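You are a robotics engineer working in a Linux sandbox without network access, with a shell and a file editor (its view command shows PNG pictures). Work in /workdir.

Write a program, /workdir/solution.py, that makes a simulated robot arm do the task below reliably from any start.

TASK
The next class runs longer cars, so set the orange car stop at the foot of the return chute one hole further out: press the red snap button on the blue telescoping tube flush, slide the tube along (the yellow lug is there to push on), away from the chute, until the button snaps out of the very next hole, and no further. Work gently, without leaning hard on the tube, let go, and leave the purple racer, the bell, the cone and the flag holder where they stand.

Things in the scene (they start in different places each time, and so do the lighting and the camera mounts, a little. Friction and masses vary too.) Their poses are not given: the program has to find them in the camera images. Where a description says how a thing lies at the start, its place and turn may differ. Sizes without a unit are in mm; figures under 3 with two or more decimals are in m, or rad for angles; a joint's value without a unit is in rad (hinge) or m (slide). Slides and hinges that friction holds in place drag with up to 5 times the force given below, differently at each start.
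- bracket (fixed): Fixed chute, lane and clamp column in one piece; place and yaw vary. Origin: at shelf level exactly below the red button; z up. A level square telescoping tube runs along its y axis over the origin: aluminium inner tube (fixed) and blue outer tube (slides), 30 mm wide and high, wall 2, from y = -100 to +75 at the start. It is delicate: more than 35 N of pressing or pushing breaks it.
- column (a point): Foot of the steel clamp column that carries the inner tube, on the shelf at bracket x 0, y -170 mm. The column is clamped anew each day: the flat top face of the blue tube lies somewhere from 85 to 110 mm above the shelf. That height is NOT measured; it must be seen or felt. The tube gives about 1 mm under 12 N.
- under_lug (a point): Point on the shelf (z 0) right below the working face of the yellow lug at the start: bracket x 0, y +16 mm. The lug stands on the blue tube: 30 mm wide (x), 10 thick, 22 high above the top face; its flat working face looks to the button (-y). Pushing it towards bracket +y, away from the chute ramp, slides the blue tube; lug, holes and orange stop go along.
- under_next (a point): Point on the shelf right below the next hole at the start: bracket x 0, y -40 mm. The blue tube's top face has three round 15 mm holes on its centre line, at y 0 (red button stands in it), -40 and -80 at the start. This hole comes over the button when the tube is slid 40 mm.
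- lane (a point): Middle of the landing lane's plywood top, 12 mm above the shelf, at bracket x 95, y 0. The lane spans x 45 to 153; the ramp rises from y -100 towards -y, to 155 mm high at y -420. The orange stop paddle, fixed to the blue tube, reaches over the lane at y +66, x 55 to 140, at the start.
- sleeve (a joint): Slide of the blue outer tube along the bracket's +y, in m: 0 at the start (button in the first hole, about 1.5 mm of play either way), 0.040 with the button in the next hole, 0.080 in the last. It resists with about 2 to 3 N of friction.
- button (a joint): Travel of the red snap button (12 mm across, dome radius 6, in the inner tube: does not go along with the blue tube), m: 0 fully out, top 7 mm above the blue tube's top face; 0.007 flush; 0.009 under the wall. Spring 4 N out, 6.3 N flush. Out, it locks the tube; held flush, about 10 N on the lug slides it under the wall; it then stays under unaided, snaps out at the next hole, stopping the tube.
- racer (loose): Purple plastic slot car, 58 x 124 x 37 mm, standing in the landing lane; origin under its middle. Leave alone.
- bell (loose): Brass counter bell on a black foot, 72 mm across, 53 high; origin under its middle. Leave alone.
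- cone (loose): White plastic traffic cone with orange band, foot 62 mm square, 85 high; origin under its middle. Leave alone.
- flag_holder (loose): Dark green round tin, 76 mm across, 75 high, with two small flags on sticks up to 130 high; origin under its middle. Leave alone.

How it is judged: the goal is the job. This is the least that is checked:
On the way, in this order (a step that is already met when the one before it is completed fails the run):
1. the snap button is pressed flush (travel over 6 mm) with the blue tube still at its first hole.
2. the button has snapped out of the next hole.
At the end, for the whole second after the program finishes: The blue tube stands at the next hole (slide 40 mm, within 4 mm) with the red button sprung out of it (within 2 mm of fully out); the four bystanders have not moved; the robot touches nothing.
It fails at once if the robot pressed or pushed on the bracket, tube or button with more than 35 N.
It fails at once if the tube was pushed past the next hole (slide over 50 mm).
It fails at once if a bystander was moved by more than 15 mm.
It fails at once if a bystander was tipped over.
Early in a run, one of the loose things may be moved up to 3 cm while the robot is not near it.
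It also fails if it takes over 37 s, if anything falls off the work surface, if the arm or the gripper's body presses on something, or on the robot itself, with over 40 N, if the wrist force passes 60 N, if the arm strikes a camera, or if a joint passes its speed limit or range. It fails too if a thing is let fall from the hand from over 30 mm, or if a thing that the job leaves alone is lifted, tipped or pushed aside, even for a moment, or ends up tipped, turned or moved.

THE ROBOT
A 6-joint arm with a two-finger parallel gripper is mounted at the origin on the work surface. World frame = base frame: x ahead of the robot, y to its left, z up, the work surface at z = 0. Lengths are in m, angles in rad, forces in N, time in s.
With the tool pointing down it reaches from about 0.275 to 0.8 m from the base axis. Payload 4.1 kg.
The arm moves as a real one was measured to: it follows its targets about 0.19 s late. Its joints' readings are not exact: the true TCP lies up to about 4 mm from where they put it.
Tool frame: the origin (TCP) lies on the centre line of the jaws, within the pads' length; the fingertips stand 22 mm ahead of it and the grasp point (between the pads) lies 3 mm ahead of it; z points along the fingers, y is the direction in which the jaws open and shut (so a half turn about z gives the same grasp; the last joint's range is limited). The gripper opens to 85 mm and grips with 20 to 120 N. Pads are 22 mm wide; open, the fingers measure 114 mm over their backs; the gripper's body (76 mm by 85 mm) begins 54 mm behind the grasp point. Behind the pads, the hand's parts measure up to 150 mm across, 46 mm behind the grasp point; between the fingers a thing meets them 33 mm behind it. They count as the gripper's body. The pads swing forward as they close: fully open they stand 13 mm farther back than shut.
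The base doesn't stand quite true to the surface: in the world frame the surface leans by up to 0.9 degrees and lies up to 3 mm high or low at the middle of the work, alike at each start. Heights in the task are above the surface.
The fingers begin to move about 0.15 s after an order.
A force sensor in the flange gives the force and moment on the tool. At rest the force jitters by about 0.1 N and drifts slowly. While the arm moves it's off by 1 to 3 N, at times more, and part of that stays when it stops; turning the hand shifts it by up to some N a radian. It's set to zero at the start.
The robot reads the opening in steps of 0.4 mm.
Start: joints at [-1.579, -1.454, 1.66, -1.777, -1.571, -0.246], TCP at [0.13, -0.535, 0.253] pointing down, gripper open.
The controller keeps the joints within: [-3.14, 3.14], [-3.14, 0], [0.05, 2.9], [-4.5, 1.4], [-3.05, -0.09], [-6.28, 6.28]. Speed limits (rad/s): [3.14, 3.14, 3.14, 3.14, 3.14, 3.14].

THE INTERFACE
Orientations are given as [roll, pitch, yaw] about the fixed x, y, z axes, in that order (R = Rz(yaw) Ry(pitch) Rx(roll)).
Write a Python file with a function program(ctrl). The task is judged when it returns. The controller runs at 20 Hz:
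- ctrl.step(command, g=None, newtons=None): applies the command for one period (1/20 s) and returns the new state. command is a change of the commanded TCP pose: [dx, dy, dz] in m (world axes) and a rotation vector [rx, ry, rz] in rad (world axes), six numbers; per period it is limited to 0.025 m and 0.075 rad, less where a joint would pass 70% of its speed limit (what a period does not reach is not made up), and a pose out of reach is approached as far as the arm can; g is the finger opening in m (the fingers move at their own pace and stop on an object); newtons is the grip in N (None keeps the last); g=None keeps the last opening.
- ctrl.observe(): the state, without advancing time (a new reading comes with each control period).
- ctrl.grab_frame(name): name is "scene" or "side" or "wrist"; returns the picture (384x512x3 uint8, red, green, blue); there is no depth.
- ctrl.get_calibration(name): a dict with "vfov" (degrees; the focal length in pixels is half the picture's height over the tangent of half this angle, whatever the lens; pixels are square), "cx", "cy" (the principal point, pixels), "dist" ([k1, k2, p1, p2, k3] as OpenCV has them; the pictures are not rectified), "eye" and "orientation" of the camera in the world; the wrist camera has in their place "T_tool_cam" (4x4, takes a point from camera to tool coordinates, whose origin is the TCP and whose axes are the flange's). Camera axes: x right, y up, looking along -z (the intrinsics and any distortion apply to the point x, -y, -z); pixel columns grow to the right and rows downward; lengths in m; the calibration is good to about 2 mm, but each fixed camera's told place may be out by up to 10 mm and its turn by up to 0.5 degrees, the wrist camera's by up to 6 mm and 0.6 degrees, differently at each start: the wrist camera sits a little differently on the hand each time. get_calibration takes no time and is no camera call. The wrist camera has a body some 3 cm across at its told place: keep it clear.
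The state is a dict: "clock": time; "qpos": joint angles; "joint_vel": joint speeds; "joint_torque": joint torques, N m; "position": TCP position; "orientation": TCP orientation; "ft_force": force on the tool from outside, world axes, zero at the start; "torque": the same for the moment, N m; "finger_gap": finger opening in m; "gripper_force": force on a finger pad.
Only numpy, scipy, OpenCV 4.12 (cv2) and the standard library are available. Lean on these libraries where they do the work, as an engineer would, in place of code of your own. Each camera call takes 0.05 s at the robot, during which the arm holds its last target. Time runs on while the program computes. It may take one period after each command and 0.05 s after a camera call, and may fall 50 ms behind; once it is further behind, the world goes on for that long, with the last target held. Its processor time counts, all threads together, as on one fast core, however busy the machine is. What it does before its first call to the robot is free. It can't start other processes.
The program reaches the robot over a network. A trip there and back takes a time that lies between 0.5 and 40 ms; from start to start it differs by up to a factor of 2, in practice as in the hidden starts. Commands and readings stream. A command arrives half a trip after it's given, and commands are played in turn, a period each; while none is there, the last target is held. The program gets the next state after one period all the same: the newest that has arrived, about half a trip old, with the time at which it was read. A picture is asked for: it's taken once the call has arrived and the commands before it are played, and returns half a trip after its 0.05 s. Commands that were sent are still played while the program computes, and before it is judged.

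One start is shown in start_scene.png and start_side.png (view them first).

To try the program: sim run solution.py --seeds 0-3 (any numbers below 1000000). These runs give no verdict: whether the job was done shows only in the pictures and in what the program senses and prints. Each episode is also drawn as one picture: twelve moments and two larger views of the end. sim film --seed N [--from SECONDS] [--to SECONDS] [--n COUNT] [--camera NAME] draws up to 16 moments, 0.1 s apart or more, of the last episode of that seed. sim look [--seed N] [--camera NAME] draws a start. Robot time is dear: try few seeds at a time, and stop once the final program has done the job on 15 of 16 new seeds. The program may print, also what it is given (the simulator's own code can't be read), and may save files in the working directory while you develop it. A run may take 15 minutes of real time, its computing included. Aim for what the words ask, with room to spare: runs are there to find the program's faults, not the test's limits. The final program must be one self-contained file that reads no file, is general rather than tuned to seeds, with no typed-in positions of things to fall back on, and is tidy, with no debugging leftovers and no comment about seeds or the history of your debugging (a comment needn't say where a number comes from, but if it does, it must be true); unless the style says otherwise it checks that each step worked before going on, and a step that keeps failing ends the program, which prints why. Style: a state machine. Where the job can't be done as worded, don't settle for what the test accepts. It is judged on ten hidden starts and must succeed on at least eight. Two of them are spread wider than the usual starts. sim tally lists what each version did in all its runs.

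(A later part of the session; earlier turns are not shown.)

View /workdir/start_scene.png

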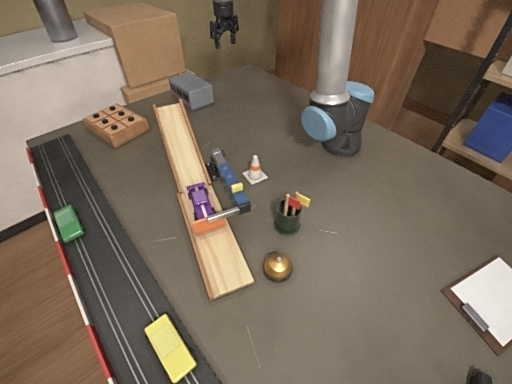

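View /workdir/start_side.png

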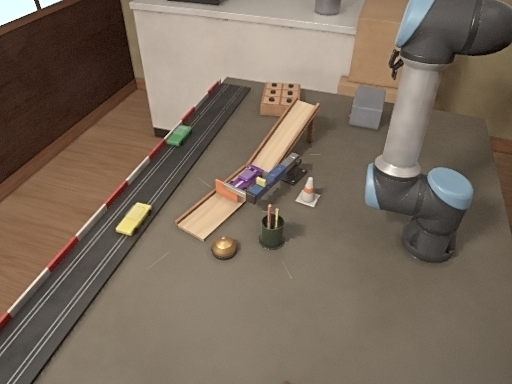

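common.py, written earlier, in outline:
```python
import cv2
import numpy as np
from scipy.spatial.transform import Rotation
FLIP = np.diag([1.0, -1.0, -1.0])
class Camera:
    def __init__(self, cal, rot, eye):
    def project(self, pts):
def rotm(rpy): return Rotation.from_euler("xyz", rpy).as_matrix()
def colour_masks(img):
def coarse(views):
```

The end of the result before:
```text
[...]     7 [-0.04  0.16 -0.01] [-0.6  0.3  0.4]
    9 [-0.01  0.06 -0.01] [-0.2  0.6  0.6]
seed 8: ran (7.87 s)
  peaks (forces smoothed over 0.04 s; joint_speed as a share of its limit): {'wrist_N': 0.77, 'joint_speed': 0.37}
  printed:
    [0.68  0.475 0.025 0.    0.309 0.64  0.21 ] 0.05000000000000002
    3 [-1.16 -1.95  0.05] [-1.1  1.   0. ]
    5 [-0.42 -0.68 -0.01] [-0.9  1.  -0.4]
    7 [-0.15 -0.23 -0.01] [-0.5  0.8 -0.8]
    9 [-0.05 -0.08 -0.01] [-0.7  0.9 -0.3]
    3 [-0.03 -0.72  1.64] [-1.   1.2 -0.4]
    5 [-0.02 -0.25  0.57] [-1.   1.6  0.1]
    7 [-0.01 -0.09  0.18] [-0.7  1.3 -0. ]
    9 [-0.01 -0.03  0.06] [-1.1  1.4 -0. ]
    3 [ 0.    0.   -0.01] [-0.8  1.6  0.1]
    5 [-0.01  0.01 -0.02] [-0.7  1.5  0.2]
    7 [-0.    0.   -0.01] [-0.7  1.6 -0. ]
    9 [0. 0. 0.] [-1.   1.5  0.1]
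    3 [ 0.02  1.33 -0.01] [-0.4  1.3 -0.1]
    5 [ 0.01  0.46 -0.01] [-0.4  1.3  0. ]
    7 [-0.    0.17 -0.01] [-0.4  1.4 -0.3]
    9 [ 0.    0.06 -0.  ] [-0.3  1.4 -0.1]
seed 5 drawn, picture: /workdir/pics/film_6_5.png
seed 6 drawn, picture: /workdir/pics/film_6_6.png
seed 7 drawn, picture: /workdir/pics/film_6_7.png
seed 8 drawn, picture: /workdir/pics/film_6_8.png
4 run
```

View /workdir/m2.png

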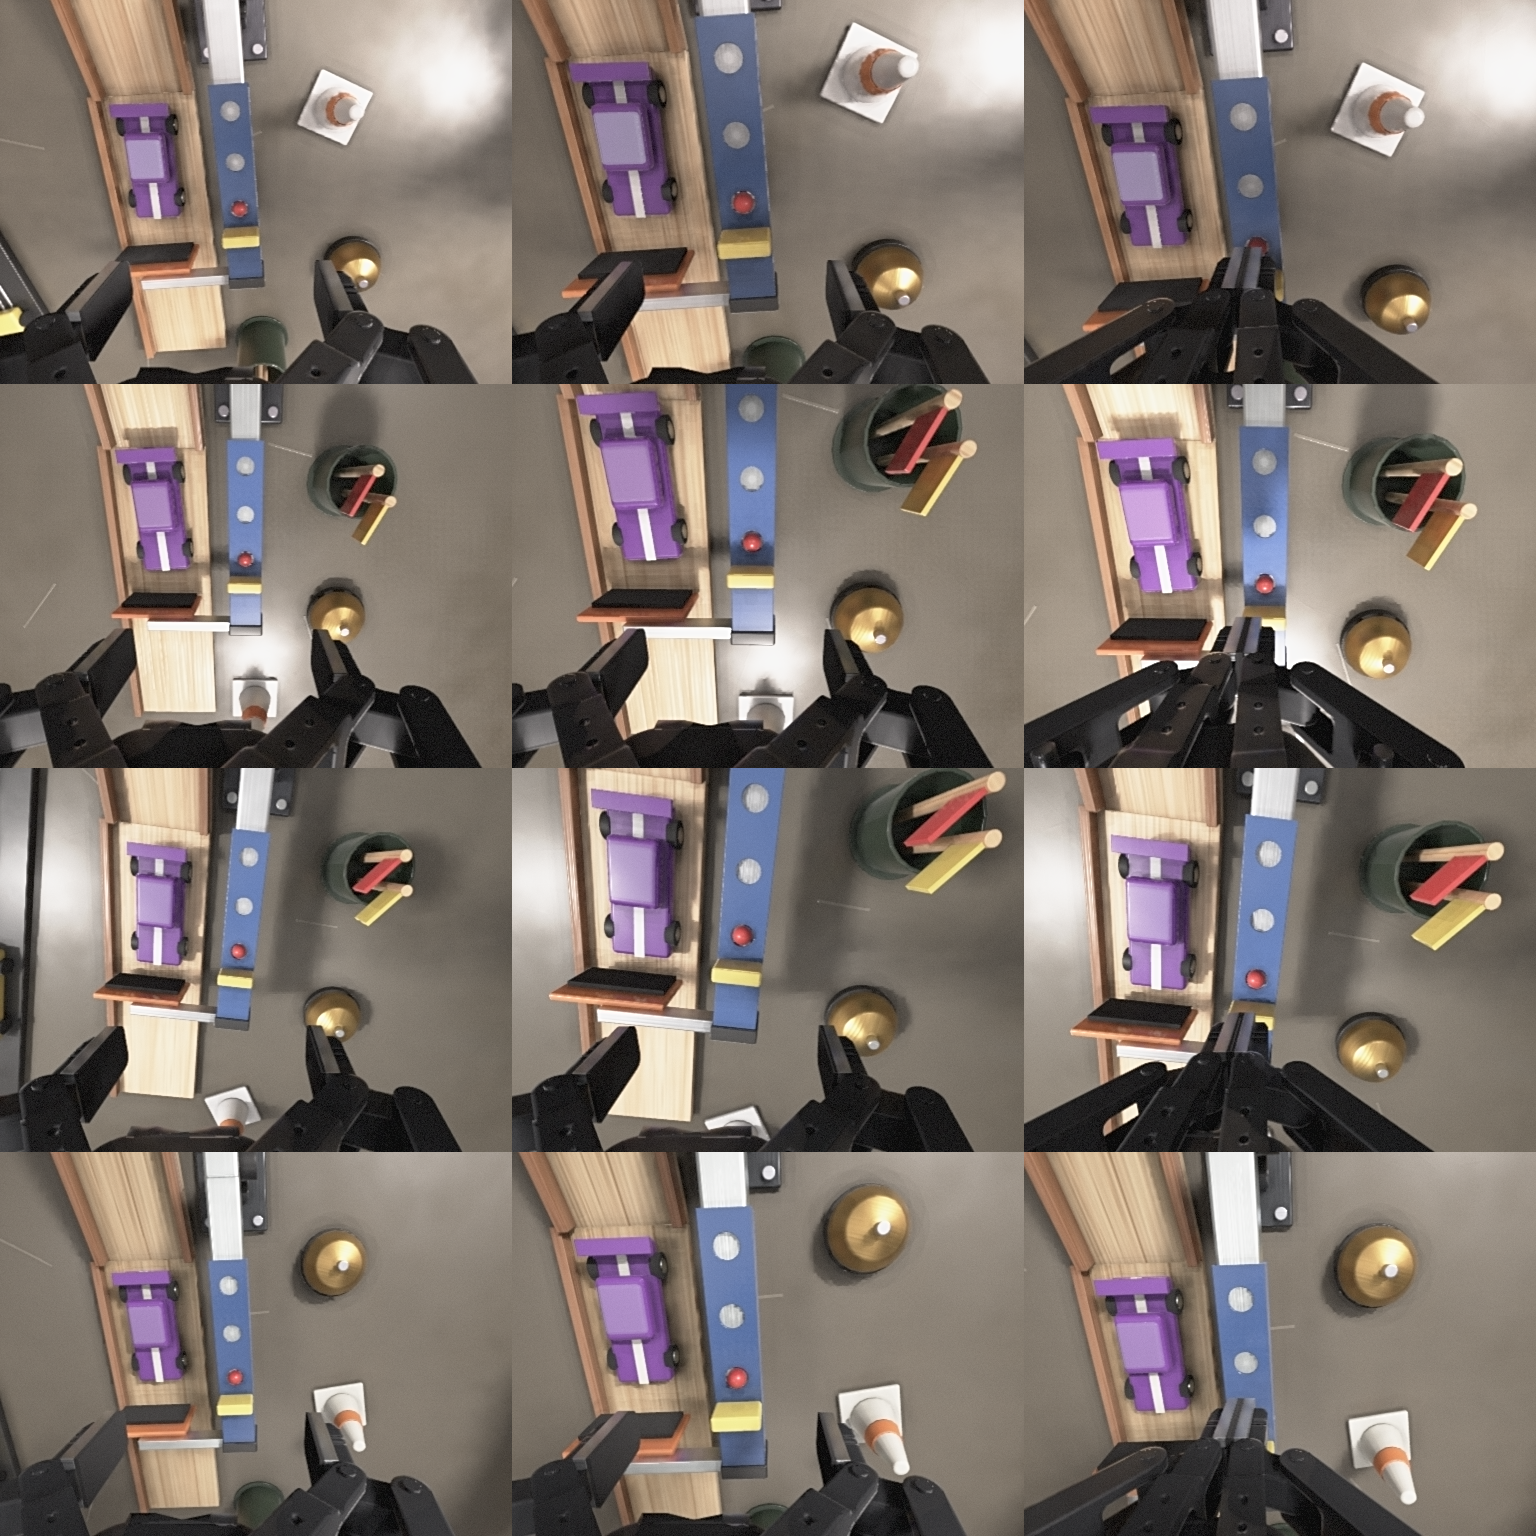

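```bash
cd /workdir; python3 -c "
from common import *
import pickle,glob
L=[]
for f in sorted(glob.glob('data/p0*')):
  d=pickle.load(open(f,'rb')); L.append((d['wrist'][0],d['closed'],d['wrist'][1]))
for f in sorted(glob.glob('data/p1*')):
  d=pickle.load(open(f,'rb')); L.append((d['w'][0][0],d['w'][3][0],d['cal']))
rows=[]
for o,c,cal in L:
  T=cal['T_tool_cam']; cam=Camera(cal,T[:3,:3],T[:3,3]); print(T[:3,3])
  r=[]
  for im,P in((o,[[.011,-.0428,.009],[-.011,-.0428,.009],[.011,-.050,.009],[.011,-.0428,-.028]]),(c,[[.011,0,.022],[.011,-.0075,.022],[.011,.0075,.022],[.011,0,-.015]]),(o,[[.011,.0428,.009],[-.011,.0428,.009],[.011,.050,.009],[.011,.0428,-.028]])):
    uv=cam.project(np.array(P)); u,v=np.rint(uv[0]).astype(int)
    z=cv2.resize(im[v-25:v+65,u-45:u+45,::-1],None,fx=3,fy=3,interpolation=cv2.INTER_CUBIC)
    for q in uv: cv2.circle(z,tuple(np.rint((q-[u-45,v-25]+.5)*3).astype(int).tolist()),2,(0,0,255),-1)
    r.append(z)
  rows.append(np.vstack(r))
cv2.imwrite('m.png',np.hstack(rows))
"
```

View /workdir/m.png

```text
[ 0.08137313  0.02013334 -0.1217872 ]
[ 0.08137401  0.02012598 -0.12178908]
[ 0.08137257  0.02013205 -0.12178784]
[ 0.08137933  0.02013364 -0.12178435]
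[ 0.08136767  0.02014003 -0.12178748]
[ 0.08137688  0.02013892 -0.12178378]
```

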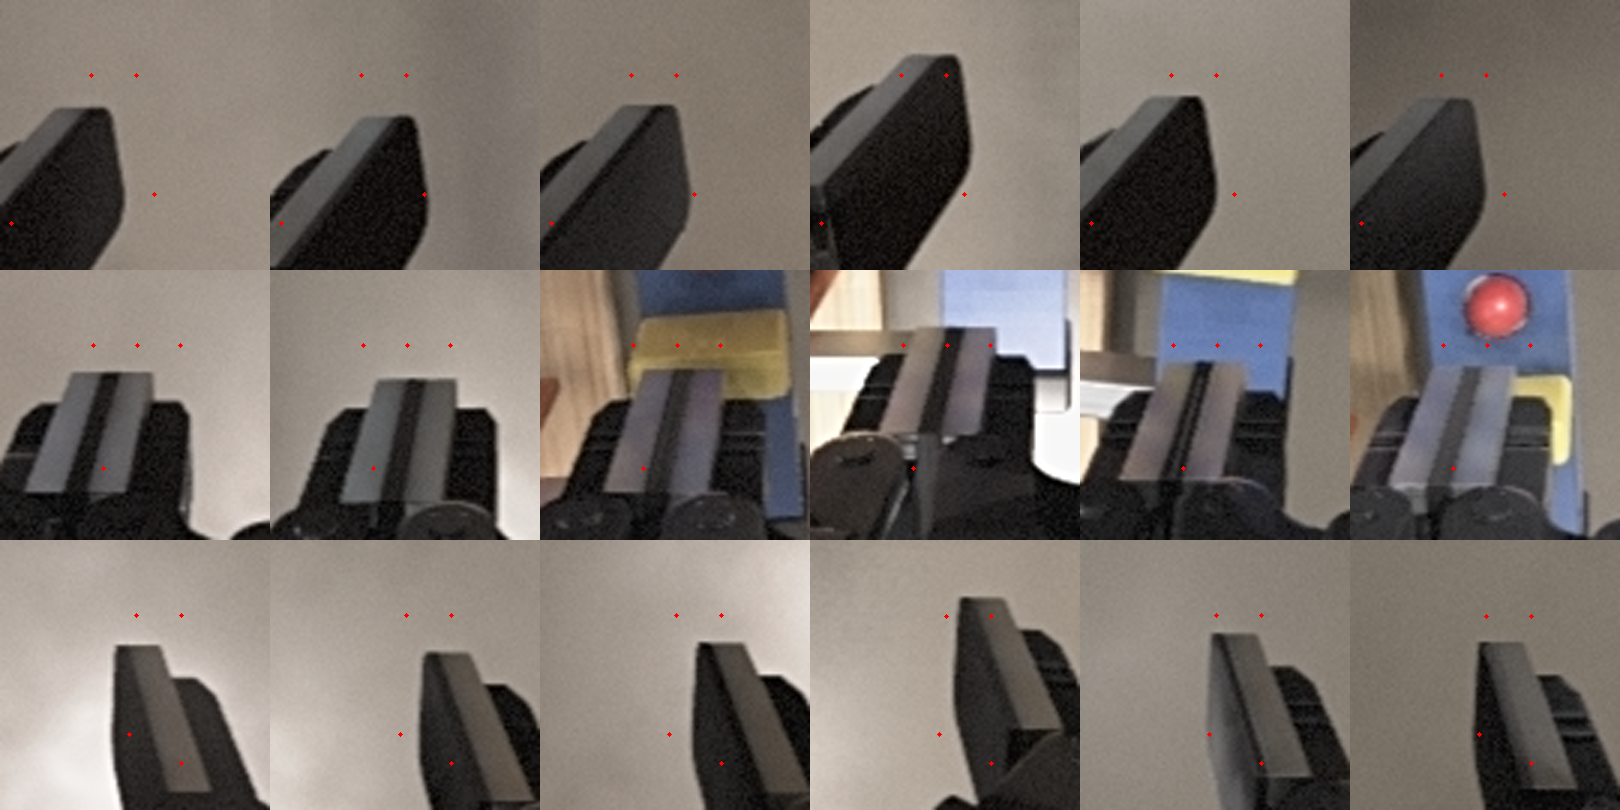

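```bash
cd /workdir; cat > solution.py <<'E'
"""Set the car stop one hole further out.

The shut fingertips press the snap button flush, slide along the tube's top face to the
lug and push it on until the button has snapped out of the next hole.

States: SURVEY -> MEASURE -> PRESS -> UNLOCK -> SLIDE -> SEAT -> CHECK -> DONE.
Lengths are in m, forces in N. "Tube coordinates" are the bracket's axes with their origin
on the tube's top face at the button.
"""
from collections import Counter

import cv2
import numpy as np
from scipy.ndimage import map_coordinates
from scipy.optimize import least_squares, minimize
from scipy.spatial.transform import Rotation

DT = 0.05
UP = np.array([0.0, 0.0, 1.0])

# The tube.
TOP_MID = 0.0975                # middle of the range of the top face's height
PITCH = 0.040                   # hole to hole
BUTTON_OUT = 0.007
BUTTON_CENTRE = np.array([0.0, 0.0, 0.001])
LUG_FACE = 0.016
LUG_HEIGHT = 0.022
LUG_CENTRE = np.array([0.0, 0.021, 0.011])
HOLE_CENTRES = (np.array([0.0, -PITCH, -0.001]), np.array([0.0, -2 * PITCH, -0.001]))

# The hand.
TIP_SHUT = 0.022                # fingertips ahead of the TCP
TIP_OPEN = 0.009
PAD_HALF_WIDTH = 0.011
PAD_THICKNESS = 0.007

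# The plan.
HIGH_VIEW, LOW_VIEW = 0.22, 0.155       # fingertip heights; both clear the flags
PRESS_Y = -0.003                # the tips cover the button and keep clear of the lug
TOUCH_Y = LUG_FACE - PAD_HALF_WIDTH     # where the tips meet the lug at the start
BUTTON_FORCE = 2.5              # less than the spring's preload
FACE_FORCE = 9.5                # more than the spring gives when flush
STOP_RISE = 4.0                 # rise over the sliding drag that means the button has locked
FORCE_LIMIT = 27.0
TRIES = 3
LAST_RETRY_TIME = 26.0


class StepFailed(Exception):
    """A state did not reach its goal; `retry` names the state to go back to, if any."""

    def __init__(self, reason, retry=None):
        super().__init__(reason)
        self.retry = retry


def rotation(rpy):
    return Rotation.from_euler("xyz", rpy).as_matrix()


class Tube:
    """Pose of the tube coordinates in the world."""

    def __init__(self, x, y, z, yaw):
        self.origin, self.yaw = np.array([x, y, z]), yaw
        self.rot = rotation([0, 0, yaw])
        self.along = self.rot[:, 1]

    def world(self, point):
        return self.origin + self.rot @ point

    def local(self, point):
        return (point - self.origin) @ self.rot


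# ---------------------------------------------------------------- vision

class View:
    """A picture together with the camera that took it."""

    def __init__(self, image, cal, rot, eye):
        self.image = image
        self.focal = image.shape[0] / 2 / np.tan(np.radians(cal["vfov"]) / 2)
        self.K = np.array([[self.focal, 0, cal["cx"]], [0, self.focal, cal["cy"]], [0, 0, 1]])
        self.dist = np.asarray(cal["dist"], float)
        self.rot = rot @ np.diag([1.0, -1.0, -1.0])
        self.eye = np.asarray(eye, float)

    def project(self, points):
        p = (np.asarray(points) - self.eye) @ self.rot
        x, y = p[..., 0] / p[..., 2], p[..., 1] / p[..., 2]
        k1, k2, p1, p2, k3 = self.dist
        r2 = np.minimum(x * x + y * y, 2.5)     # the lens model folds back far outside the picture
        radial = 1 + r2 * (k1 + r2 * (k2 + r2 * k3))
        u = x * radial + 2 * p1 * x * y + p2 * (r2 + 2 * x * x)
        v = y * radial + 2 * p2 * x * y + p1 * (r2 + 2 * y * y)
        return np.stack([u, v], -1) * self.focal + self.K[:2, 2]

    def at_height(self, pixel, z):
        """The world point at height z that a pixel shows, and the size of a pixel there."""
        xy = cv2.undistortPoints(np.reshape(pixel, (1, 1, 2)), self.K, self.dist).ravel()
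        ray = self.rot @ np.append(xy, 1.0)
        depth = (z - self.eye[2]) / ray[2]
        return self.eye + depth * ray, depth / self.focal

    def mask(self, colour):
        ranges = {
            "blue": [((103, 45, 35), (122, 255, 255))],
            "purple": [((128, 45, 45), (155, 255, 255))],
            "yellow": [((19, 70, 60), (34, 255, 255))],
            "red": [((0, 80, 40), (6, 255, 255)), ((168, 80, 40), (180, 255, 255))],
        }
        hsv = cv2.cvtColor(cv2.GaussianBlur(self.image, (0, 0), 0.6), cv2.COLOR_RGB2HSV)
        return sum(cv2.inRange(hsv, low, high) for low, high in ranges[colour])

    def blobs(self, colour, z, gaps=False):
        """(pixel, world point, diameter, roundness) of each patch of a colour at height z,
        or of each gap inside such a patch."""
        contours, tree = cv2.findContours(self.mask(colour), cv2.RETR_CCOMP, cv2.CHAIN_APPROX_SIMPLE)
        found = []
        for i, contour in enumerate(contours):
            hull = cv2.convexHull(contour)
            m = cv2.moments(hull)
            if m["m00"] < 40 or (tree[0, i, 3] >= 0) != gaps:
                continue
            pixel = np.array([m["m10"], m["m01"]]) / m["m00"]
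            point, scale = self.at_height(pixel, z)
            radius = np.sqrt(m["m00"] / np.pi)
            found.append((pixel, point, 2 * radius * scale, radius / cv2.minEnclosingCircle(hull)[1]))
        return found


def rough_pose(views):
    """Match tube, lug and racer against top-down colour maps from the fixed cameras."""
    cell = 0.005
    xs, ys = np.arange(0.1, 0.9, cell), np.arange(-0.6, 0.6, cell)
    gx, gy = np.meshgrid(xs, ys)
    maps = {}
    for colour, z in (("blue", TOP_MID), ("yellow", TOP_MID + LUG_CENTRE[2]), ("purple", 0.035)):
        grid = np.stack([gx, gy, np.full_like(gx, z)], -1)
        layers = [cv2.remap(v.mask(colour), v.project(grid).astype(np.float32), None, cv2.INTER_LINEAR)
                  for v in views]
        maps[colour] = cv2.GaussianBlur(np.mean(layers, 0, np.float32) / 255, (0, 0), 1.5)
    near = cv2.dilate(maps["purple"], np.ones((51, 51))) > 0.25
    near &= cv2.dilate(maps["blue"], np.ones((7, 7))) > 0.12
    if not near.any():
        return None
    ox, oy = gx[near][:, None, None], gy[near][:, None, None]
    yaws = np.radians(np.arange(-180, 180, 4))
    cos, sin = np.cos(yaws)[:, None], np.sin(yaws)[:, None]

    def cover(colour, x, y):
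        col = np.rint((ox + cos * x - sin * y - xs[0]) / cell).astype(int).clip(0, len(xs) - 1)
        row = np.rint((oy + sin * x + cos * y - ys[0]) / cell).astype(int).clip(0, len(ys) - 1)
        return maps[colour][row, col].mean(-1)

    tube = cover("blue", 0, np.array([-0.095, -0.075, -0.055, -0.035, -0.015, 0.045, 0.06]))
    racer = cover("purple", 0.095, np.array([-0.06, -0.03, 0, 0.03]))
    lug = cover("yellow", 0, LUG_CENTRE[1:2])
    score = tube * (1 + np.minimum(racer / 0.4, 1)) + 0.3 * lug
    i, j = np.unravel_index(score.argmax(), score.shape)
    return Tube(ox[i, 0, 0], oy[i, 0, 0], TOP_MID, yaws[j]) if score[i, j] > 0.25 else None


def camera_shift(view, gap):
    """How far the wrist camera sits from its told place (tool axes), from the outline of
    the open pads. `view` is in tool coordinates. None if the outline is not found."""
    w, inner, outer, tip = PAD_HALF_WIDTH, gap / 2, gap / 2 + PAD_THICKNESS, TIP_OPEN
    outline = np.array([[w, outer, tip - 0.012], [w, outer, tip], [w, inner, tip],
                        [-w, inner, tip], [-w, inner, tip - 0.018]])
    points, normals = [], []
    for side in (1, -1):
        corners = outline * [1, side, 1]
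        middle = view.project(corners).mean(0)
        for a, b in zip(corners, corners[1:]):
            pa, pb = view.project([a, b])
            normal = np.array([pa[1] - pb[1], pb[0] - pa[0]]) / np.linalg.norm(pb - pa)
            points += list(np.linspace(a, b, 7)[1:-1])
            normals += [normal * np.sign(normal @ (pa - middle))] * 5
    points, normals = np.array(points), np.array(normals)
    grey = cv2.GaussianBlur(np.log(view.image.astype(np.float32).mean(2) + 10), (0, 0), 1.0)
    slopes = np.gradient(grey)

    def match(shift_mm):
        uv = view.project(points - shift_mm[..., None, :] / 1000)
        dv, du = (map_coordinates(s, [uv[..., 1], uv[..., 0]], order=1) for s in slopes)
        outward = du * normals[:, 0] + dv * normals[:, 1]
        return np.sqrt(np.maximum(outward, 0)).mean(-1)

    steps = np.arange(-10.0, 10.1)
    grid = np.stack(np.meshgrid(steps, steps, steps[::2]), -1).reshape(-1, 3)
    start = grid[match(grid).argmax()]
    fit = minimize(lambda s: -match(s), start, method="Nelder-Mead",
                   options={"initial_simplex": start + np.eye(4, 3), "xatol": 0.05})
    return fit.x / 1000 if -fit.fun > 0.2 else None


def nearest(blobs, target, reach):
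    """The blob closest to a world point, if within reach."""
    blobs = [b for b in blobs if np.linalg.norm(b[1] - target) < reach]
    return min(blobs, key=lambda b: np.linalg.norm(b[1] - target), default=None)


def find_button(view, tube, reach):
    centre = tube.world(BUTTON_CENTRE)
    domes = [b for b in view.blobs("red", centre[2]) if 0.008 < b[2] < 0.016 and b[3] > 0.75]
    return nearest(domes, centre, reach)


def sleeve_marks(view, tube, slide, slack):
    """(view, tube point, pixel, weight) for the lug and the empty holes, as far as they show.
    `slack` is the error allowed per unit of distance from the button."""
    z = tube.origin[2]
    holes = [b for b in view.blobs("blue", z, gaps=True) if 0.012 < b[2] < 0.020 and b[3] > 0.85]
    lugs = [b for b in view.blobs("yellow", z + LUG_CENTRE[2]) if 0.015 < b[2] < 0.034]
    marks = []
    for point, blobs, weight in [(LUG_CENTRE, lugs, 0.3)] + [(h, holes, 1.0) for h in HOLE_CENTRES]:
        moved = point + [0, slide, 0]
        if abs(moved[1]) < PITCH / 4:
            continue
        blob = nearest(blobs, tube.world(moved), 0.006 + slack * abs(moved[1]))
        if blob:
            marks.append((view, point, blob[0], weight))
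    return marks


def fit_pose(marks, guess):
    """The tube pose that best explains the marks, and their median error in pixels."""
    def errors(p):
        tube = Tube(*p)
        return np.array([w * (view.project(tube.world(pt)) - px) for view, pt, px, w in marks])

    def residuals(p):
        return np.append(errors(p), [(p[2] - TOP_MID) / 0.02, (p[3] - guess.yaw) / 0.2])

    fit = least_squares(residuals, [*guess.origin, guess.yaw], loss="soft_l1", x_scale=[1, 1, 1, 20])
    return Tube(*fit.x), np.median(np.linalg.norm(errors(fit.x), axis=1))


def tube_marks(view, tube, reach):
    """All marks of the unmoved tube in a view; none unless the button and one more show."""
    button = find_button(view, tube, reach)
    if button is None:
        return []
    centred = Tube(*(button[1] - BUTTON_CENTRE), tube.yaw)
    others = sleeve_marks(view, centred, 0.0, 0.25)
    return [(view, BUTTON_CENTRE, button[0], 1.0)] + others if others else []


# ---------------------------------------------------------------- motion

class Arm:
    """Moves the shut fingertips, pointing down, and keeps track of their commanded pose."""

    def __init__(self, ctrl):
        self.ctrl = ctrl
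        self.state = ctrl.observe()
        self.turn = Rotation.from_euler("xyz", self.state["orientation"])
        self.target = self.tip
        self.zero = np.zeros(3)
        self.opening = None

    @property
    def tip(self):
        return self.state["position"] - TIP_SHUT * UP

    @property
    def force(self):
        return self.state["ft_force"] - self.zero

    def step(self, move=(0, 0, 0), turn=(0, 0, 0)):
        self.state = self.ctrl.step([*move, *turn], g=self.opening, newtons=60)
        self.target = self.target + move

    def wait(self, seconds):
        """Hold still; returns the mean force."""
        forces = []
        for _ in range(round(seconds / DT)):
            self.step()
            forces.append(self.force)
        return np.mean(forces, 0)

    def tare(self):
        self.zero = self.zero + self.wait(0.2)

    def move(self, goal, yaw=None, speed=0.2, settle=0.4):
        """Smooth free move. With the tube's yaw given, the hand turns so that the jaws lie
        across the tube and the camera is on the chute's side."""
        turn = self.turn if yaw is None else Rotation.from_euler("xyz", [np.pi, 0, yaw - np.pi / 2])
        spin, path = (turn * self.turn.inv()).as_rotvec(), goal - self.target
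        seconds = max(np.linalg.norm(path) / speed, np.linalg.norm(spin) / 0.6, 0.4)
        u = np.linspace(0, 1, int(seconds / DT) + 2)
        for share in np.diff(u * u * (3 - 2 * u)):
            self.step(path * share, spin * share)
        self.turn = turn
        if settle:
            self.wait(settle)

    def feel(self, goal, speed, stop=lambda: False):
        """Straight guarded move. True if `stop` ended it; the lagging arm is then held where
        it was at that moment."""
        path = goal - self.target
        count = max(int(np.linalg.norm(path) / (speed * DT)), 1)
        for _ in range(count):
            self.step(path / count)
            overload = np.linalg.norm(self.force) > FORCE_LIMIT
            if overload or stop():
                way = path / np.linalg.norm(path)
                self.step(way * min((self.tip - self.target) @ way, 0))
                if overload:
                    raise StepFailed("the tube resists with over %.0f N" % FORCE_LIMIT, "MEASURE")
                return True
        return False


# ---------------------------------------------------------------- the state machine

class Job:
    def __init__(self, ctrl):
        self.ctrl = ctrl
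        self.arm = Arm(ctrl)
        self.wrist = ctrl.get_calibration("wrist")
        self.mount = np.array(self.wrist["T_tool_cam"])
        self.tube = None
        self.button_before = None
        self.drag = 0.0

    def look(self):
        image = self.ctrl.grab_frame("wrist")
        state = self.ctrl.observe()
        rot = rotation(state["orientation"])
        return View(image, self.wrist, rot @ self.mount[:3, :3], state["position"] + rot @ self.mount[:3, 3])

    def hover(self, x, y, height, speed=0.2):
        goal = self.tube.world([x, y, 0])
        goal[2] = height
        self.arm.move(goal, self.tube.yaw, speed)

    def shifted(self, y=None, z=None):
        """The commanded fingertip position with its y or z in tube coordinates replaced."""
        now = self.tube.local(self.arm.target)
        return self.tube.world([now[0], now[1] if y is None else y, now[2] if z is None else z])

    def slide_now(self):
        return self.tube.local(self.arm.tip)[1] - TOUCH_Y

    def push_force(self):
        return -self.arm.force @ self.tube.along

    def let_go(self):
        """Back off the lug and rise, if the fingers are down at the tube."""
        if self.tube is not None and self.arm.target[2] < LOW_VIEW - 0.001:
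            self.arm.move(self.arm.target - 0.003 * self.tube.along + 0.002 * UP, settle=0)
            self.arm.move(np.append(self.arm.target[:2], LOW_VIEW), speed=0.1, settle=0)

    def survey(self):
        """Find the tube roughly, and the wrist camera's true place on the hand."""
        views = []
        for name in ("scene", "side"):
            cal = self.ctrl.get_calibration(name)
            views.append(View(self.ctrl.grab_frame(name), cal, rotation(cal["orientation"]), cal["eye"]))
        self.tube = rough_pose(views)
        if self.tube is None:
            raise StepFailed("the fixed cameras show no blue tube beside the racer", "SURVEY")
        pads = View(self.ctrl.grab_frame("wrist"), self.wrist, self.mount[:3, :3], self.mount[:3, 3])
        shift = camera_shift(pads, self.arm.state["finger_gap"])
        if shift is None:
            raise StepFailed("the wrist camera does not show the pads", "SURVEY")
        self.mount[:3, 3] += shift
        self.arm.opening = 0.0
        return "MEASURE"

    def measure(self):
        """Triangulate button, holes and lug from three wrist pictures."""
        marks = []
        for x, y, height, speed in ((0.01, 0.03, HIGH_VIEW, 0.28), (0.055, 0.03, LOW_VIEW, 0.12),
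                                    (0.0, 0.03, LOW_VIEW, 0.12)):
            self.hover(x, y, height, speed)
            view = self.look()
            marks += tube_marks(view, self.tube, 0.02 if marks else 0.055)
            if marks:
                self.tube, error = fit_pose(marks, self.tube)
        if len({id(m[0]) for m in marks}) < 2:
            raise StepFailed("the button and its tube were seen in fewer than two pictures", "MEASURE")
        if error > 2.0 or abs(self.tube.origin[2] - TOP_MID) > 0.028:
            raise StepFailed("the wrist pictures do not agree on the tube's place", "MEASURE")
        return "PRESS"

    def press(self):
        """Push the button down until the fingertips rest on the top face."""
        arm, tube = self.arm, self.tube
        if arm.state["finger_gap"] > 0.002:
            raise StepFailed("the fingers did not shut")
        arm.move(tube.world([0, PRESS_Y, LUG_HEIGHT + 0.006]), tube.yaw, speed=0.08, settle=0.25)
        arm.tare()
        if arm.feel(self.shifted(z=BUTTON_OUT + 0.004), 0.02, lambda: arm.force[2] > 5.0):
            raise StepFailed("the fingers met something above the button", "MEASURE")
        arm.wait(0.2)
        arm.tare()
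        sprung = []

        def on_face():
            if arm.force[2] > BUTTON_FORCE:
                sprung.append(arm.tip[2])
            else:
                sprung.clear()
            return arm.force[2] > FACE_FORCE

        if not arm.feel(self.shifted(z=-0.007), 0.004, on_face):
            raise StepFailed("the top face was not felt", "MEASURE")
        if sprung[0] - sprung[-1] < BUTTON_OUT - 0.0015:
            raise StepFailed("the button gave only %.1f mm" % (1000 * (sprung[0] - sprung[-1])), "MEASURE")
        arm.wait(0.3)
        return "UNLOCK"

    def unlock(self):
        """Keep the button flush and push the lug until the button is under the wall."""
        self.arm.feel(self.shifted(y=TOUCH_Y + 0.012), 0.006)
        return "SLIDE"

    def slide(self):
        """Lift off the top face and push the lug to just short of the next hole."""
        self.arm.feel(self.shifted(y=TOUCH_Y + 0.016, z=0.003), 0.008)
        drags = []
        self.arm.feel(self.shifted(y=TOUCH_Y + PITCH - 0.005), 0.01, lambda: drags.append(self.push_force()))
        self.drag = np.median(drags)
        return "SEAT"

    def seat(self):
        """Creep on until the button, snapped out, stops the tube."""
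        if not self.arm.feel(self.shifted(y=TOUCH_Y + PITCH + 0.006), 0.0025,
                             lambda: self.push_force() > self.drag + STOP_RISE):
            raise StepFailed("the button did not stop the tube at the next hole")
        return "CHECK"

    def check(self):
        self.let_go()
        self.hover(0.0, 0.03, LOW_VIEW)
        self.look()
        self.hover(0.0, 0.03 + PITCH, LOW_VIEW)
        self.look()
        return "DONE"

    def run(self):
        states = {"SURVEY": self.survey, "MEASURE": self.measure, "PRESS": self.press,
                  "UNLOCK": self.unlock, "SLIDE": self.slide, "SEAT": self.seat, "CHECK": self.check}
        state, failures = "SURVEY", Counter()
        while state != "DONE":
            try:
                state = states[state]()
            except StepFailed as failure:
                print("%s failed: %s" % (state, failure))
                self.let_go()
                failures[state] += 1
                if not failure.retry or failures[state] >= TRIES or self.arm.state["clock"] > LAST_RETRY_TIME:
                    print("Giving up.")
                    return
                state = failure.retry
        print("Done.")


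def program(ctrl):
    cv2.setNumThreads(1)
    Job(ctrl).run()
E
cat > off.py <<'E'
from solution import *
import pickle,glob,time
cv2.setNumThreads(1)
for f in sorted(glob.glob('data/p1*')):
  d=pickle.load(open(f,'rb')); t=time.time()
  tube=rough_pose([View(d[n][0],d[n][1],rotation(d[n][1]['orientation']),d[n][1]['eye']) for n in('scene','side')]); t1=time.time()
  M=d['cal']['T_tool_cam'].copy()
  sh=camera_shift(View(d['w'][0][0],d['cal'],M[:3,:3],M[:3,3]),0.085579); print('shift',sh*1000,t1-t,time.time()-t1, tube.origin,tube.yaw)
  M[:3,3]+=sh; marks=[]
  for im,s in d['w'][1:]:
    t=time.time();R=rotation(s['orientation']); v=View(im,d['cal'],R@M[:3,:3],s['position']+R@M[:3,3])
    m=tube_marks(v,tube,0.055); marks+=m
    tube,e=fit_pose(marks,tube); b=find_button(v,tube,0.02)
    print(len(m),np.round(tube.origin*1000,1),round(tube.yaw,3),round(e,2),b and np.round(b[2:],4),round(time.time()-t,3))
  print([np.round(v.project(tube.world(p))-px,1).tolist() for v,p,px,w in marks])
E
python3 off.py
```

```text
shift [ 0.61776109 -2.39172814  7.6319594 ] 0.09698772430419922 0.48533082008361816 [0.475  0.05   0.0975] -0.2792526803190927
4 [477.6  59.1 109.2] -0.21 0.18 [0.0115 0.9229] 0.05
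4 [477.6  59.1 109.5] -0.212 0.27 [0.0121 0.9481] 0.024
4 [477.5  59.  109.5] -0.212 0.19 [0.012  0.9532] 0.026
3 [477.4  59.1 108.9] -0.21 0.28 [0.0091 0.7557] 0.027
[[0.1, -0.0], [1.1, -3.1], [0.1, -0.3], [0.3, -0.1], [0.2, -0.2], [1.6, -2.8], [0.2, -0.2], [-0.1, 0.1], [0.1, 0.1], [-0.2, -1.5], [0.2, -0.1], [-0.1, 0.2], [-1.8, 2.5], [-0.1, -0.1], [-0.2, 0.2]]
shift [-3.74057924 -1.9546155   0.21649842] 0.0695791244506836 0.09232187271118164 [0.48   0.135  0.0975] 0.3490658503988659
4 [478.6 125.9  89.2] 0.333 0.14 [0.0113 0.9095] 0.037
4 [478.5 126.2  88. ] 0.333 0.43 [0.0119 0.9462] 0.03
4 [478.5 126.3  87.8] 0.334 0.37 [0.0119 0.9485] 0.028
3 [478.4 126.3  87.9] 0.335 0.35 [0.0119 0.9564] 0.031
[[0.1, 0.0], [0.5, 0.0], [-0.0, 0.7], [-0.0, 0.5], [-0.1, -0.4], [1.7, -1.6], [-0.1, 0.5], [-0.1, -0.3], [-0.1, -0.3], [0.7, -0.0], [0.1, 0.1], [0.1, -0.4], [-0.1, -0.3], [-0.0, 0.5], [0.0, 0.0]]
shift [0.98754209 1.17675315 4.19157632] 0.06846952438354492 0.7935338020324707 [0.55   0.055  0.0975] 0.2792526803190927
4 [550.2  47.   93.8] 0.154 0.25 [0.0113 0.9452] 0.02
4 [550.5  46.9  93.7] 0.153 0.46 [0.0119 0.9555] 0.019
4 [550.5  46.9  93.6] 0.153 0.39 [0.0119 0.9463] 0.025
3 [550.4  46.8  93.3] 0.153 0.4 [0.0115 0.9291] 0.024
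[[-0.1, -0.1], [0.7, -1.8], [-0.4, -0.4], [-0.1, -0.2], [0.2, 0.3], [1.6, -2.4], [-0.2, -0.0], [0.5, -0.0], [0.3, 0.3], [1.8, -2.8], [-0.2, -0.1], [0.5, -0.1], [-0.2, 0.2], [-0.7, 0.3], [-0.2, 0.3]]
shift [0.84021663 1.79827129 6.10691315] 0.05882382392883301 0.08750605583190918 [0.475  0.03   0.0975] 0.0
4 [475.7  52.2 104.8] 0.039 0.16 [0.0117 0.9456] 0.035
4 [475.8  52.2 104.8] 0.04 0.39 [0.0123 0.9306] 0.024
3 [475.9  52.2 104.6] 0.041 0.35 [0.0122 0.9307] 0.026
0 [475.9  52.2 104.6] 0.041 0.35 None 0.014
[[-0.4, -0.1], [2.7, -1.0], [-0.3, -0.1], [-0.2, -0.0], [-0.3, 0.2], [3.2, -1.9], [0.4, -0.1], [0.1, 0.0], [-0.2, 0.3], [0.4, -0.0], [-0.1, -0.0]]
```

```bash
cd /workdir; python3 -c "
from solution import *
import pickle,glob,time
L=[]
for f in sorted(glob.glob('data/p0*')):
  d=pickle.load(open(f,'rb')); L.append((d['wrist'][0],d['closed'],d['wrist'][1]))
for f in sorted(glob.glob('data/p1*')):
  d=pickle.load(open(f,'rb')); L.append((d['w'][0][0],d['w'][3][0],d['cal']))
rows=[]
for o,c,cal in L:
  T=cal['T_tool_cam']; cam=View(o,cal,T[:3,:3],T[:3,3]); t=time.process_time(); sh=camera_shift(cam,.085579); print(sh*1000,time.process_time()-t); cam.eye=cam.eye+sh
  r=[]
  for im,P in((o,[[.011,-.0428,.009],[-.011,-.0428,.009],[.011,-.0498,.009],[.011,-.0428,-.028]]),(c,[[.011,0,.022],[.011,-.007,.022],[.011,.007,.022],[.011,0,-.015]]),(o,[[.011,.0428,.009],[-.011,.0428,.009],[.011,.0498,.009],[.011,.0428,-.028]])):
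    uv=cam.project(np.array(P)); u,v=np.rint(uv[0]).astype(int)
    z=cv2.resize(im[v-15:v+60,u-27:u+27,::-1],None,fx=5,fy=5,interpolation=cv2.INTER_CUBIC)
    for q in uv: cv2.circle(z,tuple(np.rint((q-[u-27,v-15]+.5)*5).astype(int).tolist()),2,(0,0,255),-1)
    r.append(z)
  rows.append(np.vstack(r))
cv2.imwrite('m.png',np.hstack(rows))
"
```

View /workdir/m.png

```text
[2.73882295 3.35356114 4.19138528] 0.25443991599999993
[ 3.63051259 -2.54082645  5.1313081 ] 0.10524653399999995
[ 0.61776109 -2.39172814  7.6319594 ] 0.09073259
[-3.74057924 -1.9546155   0.21649842] 0.08598946400000007
[0.98754209 1.17675315 4.19157632] 0.057022777999999885
[0.84021663 1.79827129 6.10691315] 0.07239841599999997
```

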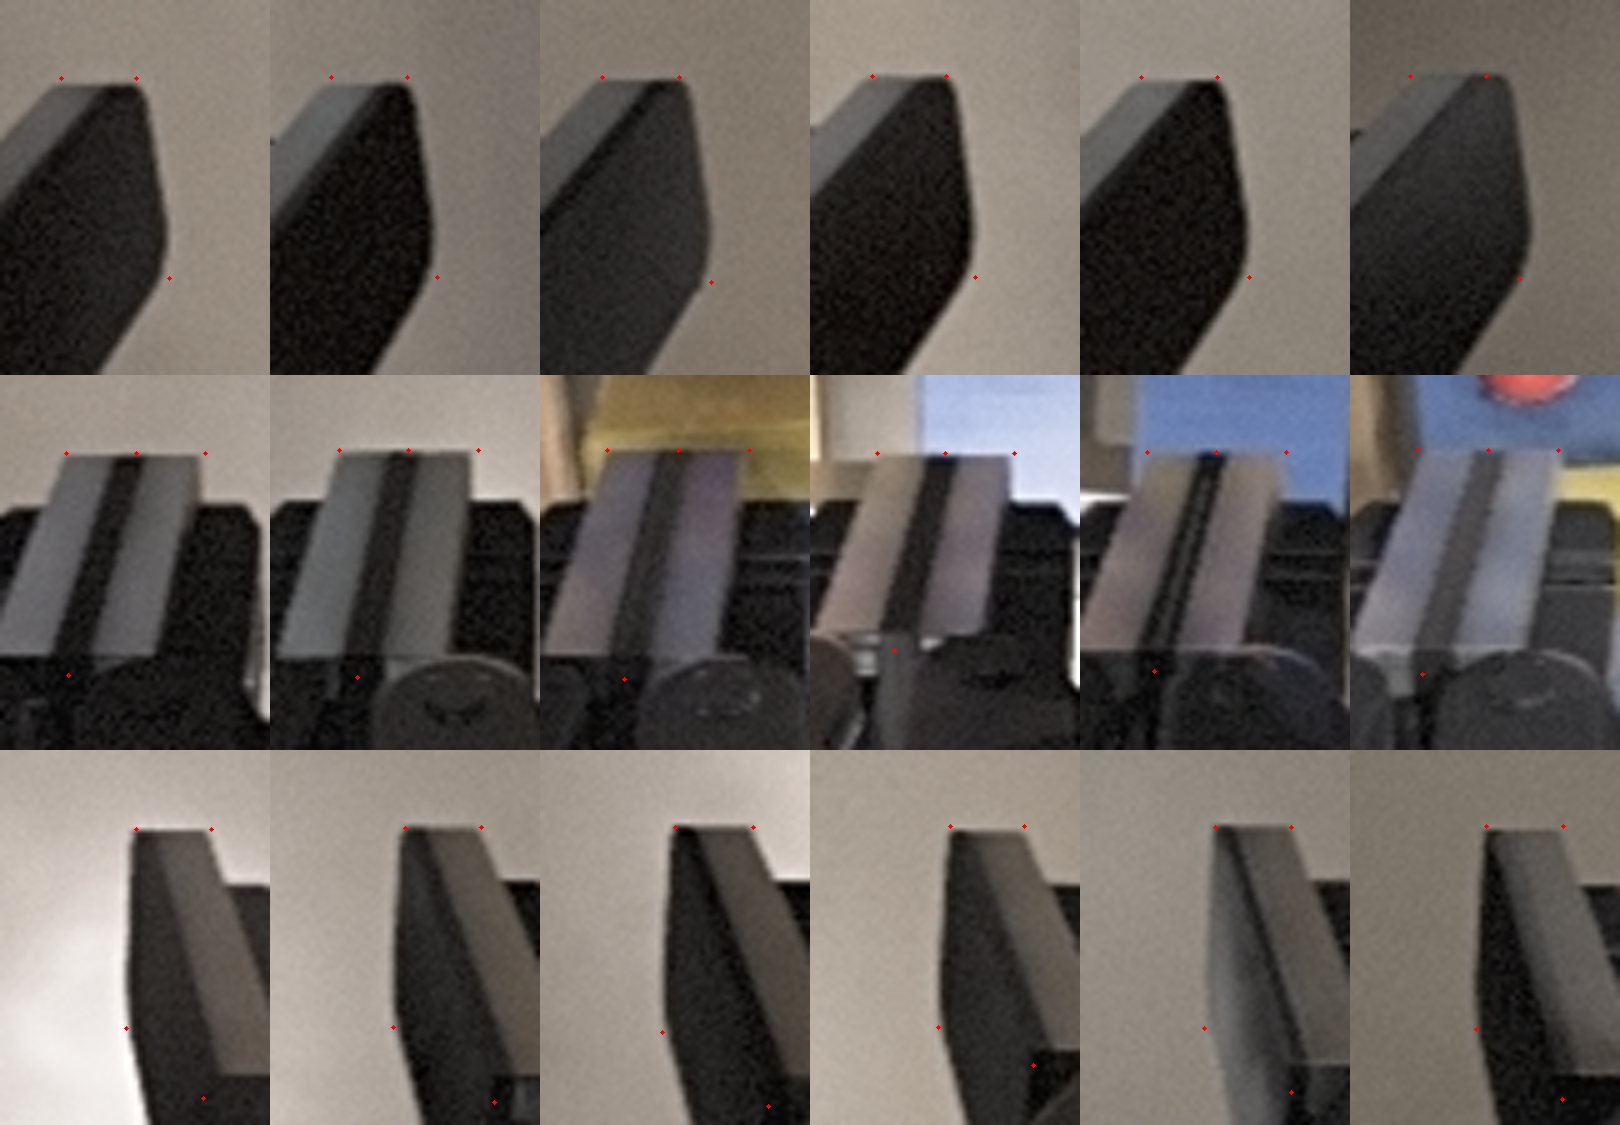

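```bash
cd /workdir; cat > devtail.py <<'E'

import pickle, time
def program(ctrl):
    cv2.setNumThreads(1)
    job=Job(ctrl); arm=job.arm; log=[]; views=[]; cur=['']; frames=[]
    st=arm.step
    def step(*a,**k):
        st(*a,**k); log.append((cur[0],arm.state['clock'],arm.tip,arm.target,arm.force))
    arm.step=step
    gf=ctrl.grab_frame
    class C:
        def __getattr__(s,n): return getattr(ctrl,n)
        def grab_frame(s,n):
            im=gf(n); frames.append((n,im,ctrl.get_calibration(n),ctrl.observe(),cur[0])); return im
    job.ctrl=C()
    for n in ('survey','measure','press','unlock','slide','seat','check'):
        def wrap(f,n=n):
            def g():
                cur[0]=n; r=f()
                print(' ',n,'t=%.1f'%arm.state['clock'],'tip',np.round(job.tube.local(arm.tip)*1000,1),'F',np.round(arm.force@job.tube.rot,1), ('tube %s %.3f'%(np.round(job.tube.origin*1000,1),job.tube.yaw) if n in('survey','measure') else ''), ('shift %s'%np.round((job.mount-job.wrist['T_tool_cam'])[:3,3]*1000,1) if n=='survey' else ''))
                return r
            return g
        setattr(job,n,wrap(getattr(job,n)))
    job.run()
    name='/workdir/data/r_%d.pkl'%(time.time()*1000); print(name)
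    pickle.dump(dict(log=log,frames=frames,tube=job.tube and [*job.tube.origin,job.tube.yaw],mount=job.mount),open(name,'wb'))
E
cat > plot.py <<'E'
import sys,pickle,numpy as np,cv2
from solution import Tube
out=[]
for f in sys.argv[1:]:
    d=pickle.load(open(f,'rb')); T=Tube(*d['tube']); L=[l for l in d['log'] if l[0] in('press','unlock','slide','seat','check')]
    t=np.array([l[1] for l in L]); p=np.array([T.local(l[2]) for l in L])*1000; F=np.array([l[4]@T.rot for l in L])
    im=np.full((330,800,3),255,np.uint8); X=lambda t_:(t_-t[0])/(t[-1]-t[0])*780+10; Y=lambda v:280-v*10
    for v in range(0,30,5): cv2.line(im,(0,Y(v)),(800,Y(v)),(220,220,220))
    for i in range(1,len(L)):
        if L[i][0]!=L[i-1][0]: cv2.line(im,(int(X(t[i])),0),(int(X(t[i])),330),(180,180,180))
    for v,c in((F[:,2],(255,0,0)),(-F[:,1],(0,0,255)),(F[:,0],(0,160,0)),(p[:,2]/2,(255,200,100)),((p[:,1]-5)/2,(100,180,255))):
        cv2.polylines(im,[np.c_[X(t),Y(v)].astype(np.int32)],False,c)
    out.append(im)
if len(out)%2: out.append(out[0]*0)
cv2.imwrite('m.png',np.vstack([np.hstack(out[i:i+2]) for i in range(0,len(out),2)]))
E
cat solution.py devtail.py > dev.py; sim run dev.py --seeds 5-6; python3 plot.py data/r_*
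```

View /workdir/m.png

```text
seed 5: ran (25.92 s, 0.12 s of it while the program computed)
  peaks (forces smoothed over 0.04 s; joint_speed as a share of its limit): {'wrist_N': 24.05, 'joint_speed': 0.38}
  printed:
      survey t=0.0 tip [-558.3 -509.3  133.8] F [0. 0. 0.] tube [480.  135.   97.5] 0.349 shift [-3.7 -2.   0.2]
      measure t=5.6 tip [ 0.5 29.9 67.5] F [ 0.5 -1.2 -0.5] tube [478.5 126.2  87.5] 0.336 
      press t=11.4 tip [ 0.1 -3.   0. ] F [-1.5  0.7  7. ]  
      unlock t=14.7 tip [ 0.4 14.8  0.3] F [ 0.8 -9.2  5.3]  
      slide t=17.2 tip [-0.  37.   2.6] F [  6.4 -11.5 -12. ]  
      seat t=21.7 tip [-0.1 49.2  2.9] F [  0.1 -17.1  -3.1]  
      check t=24.6 tip [-0.  69.7 67.5] F [ 0.1  0.  -0.3]  
    Done.
    /workdir/data/r_1799220246671.pkl
seed 6: ran (24.44 s, 0.07 s of it while the program computed)
  peaks (forces smoothed over 0.04 s; joint_speed as a share of its limit): {'wrist_N': 17.55, 'joint_speed': 0.43}
  printed:
      survey t=0.0 tip [-170.9 -657.1  133.8] F [0. 0. 0.] tube [475.   50.   97.5] -0.279 shift [ 0.6 -2.4  7.6]
      measure t=5.3 tip [ 0.6 29.9 45.8] F [ 1.4 -0.9 -0. ] tube [477.6  58.9 109.3] -0.209 
      press t=10.7 tip [ 0.1 -3.   1.5] F [-3.2 -0.2  6.9]  
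      unlock t=14.0 tip [ 0.5 15.2  1.6] F [ 0.5 -8.7  4.8]  
      slide t=16.4 tip [ 0.3 37.3  2.9] F [ 4.7 -8.6 -4.6]  
      seat t=20.4 tip [ 0.  48.7  2.9] F [ -1.4 -12.1   1.3]  
      check t=23.1 tip [-0.  69.7 45.7] F [-0.3 -0.6 -0.3]  
    Done.
    /workdir/data/r_1799220247209.pkl
seed 5 drawn, picture: /workdir/pics/film_8_5.png
seed 6 drawn, picture: /workdir/pics/film_8_6.png
2 run
```

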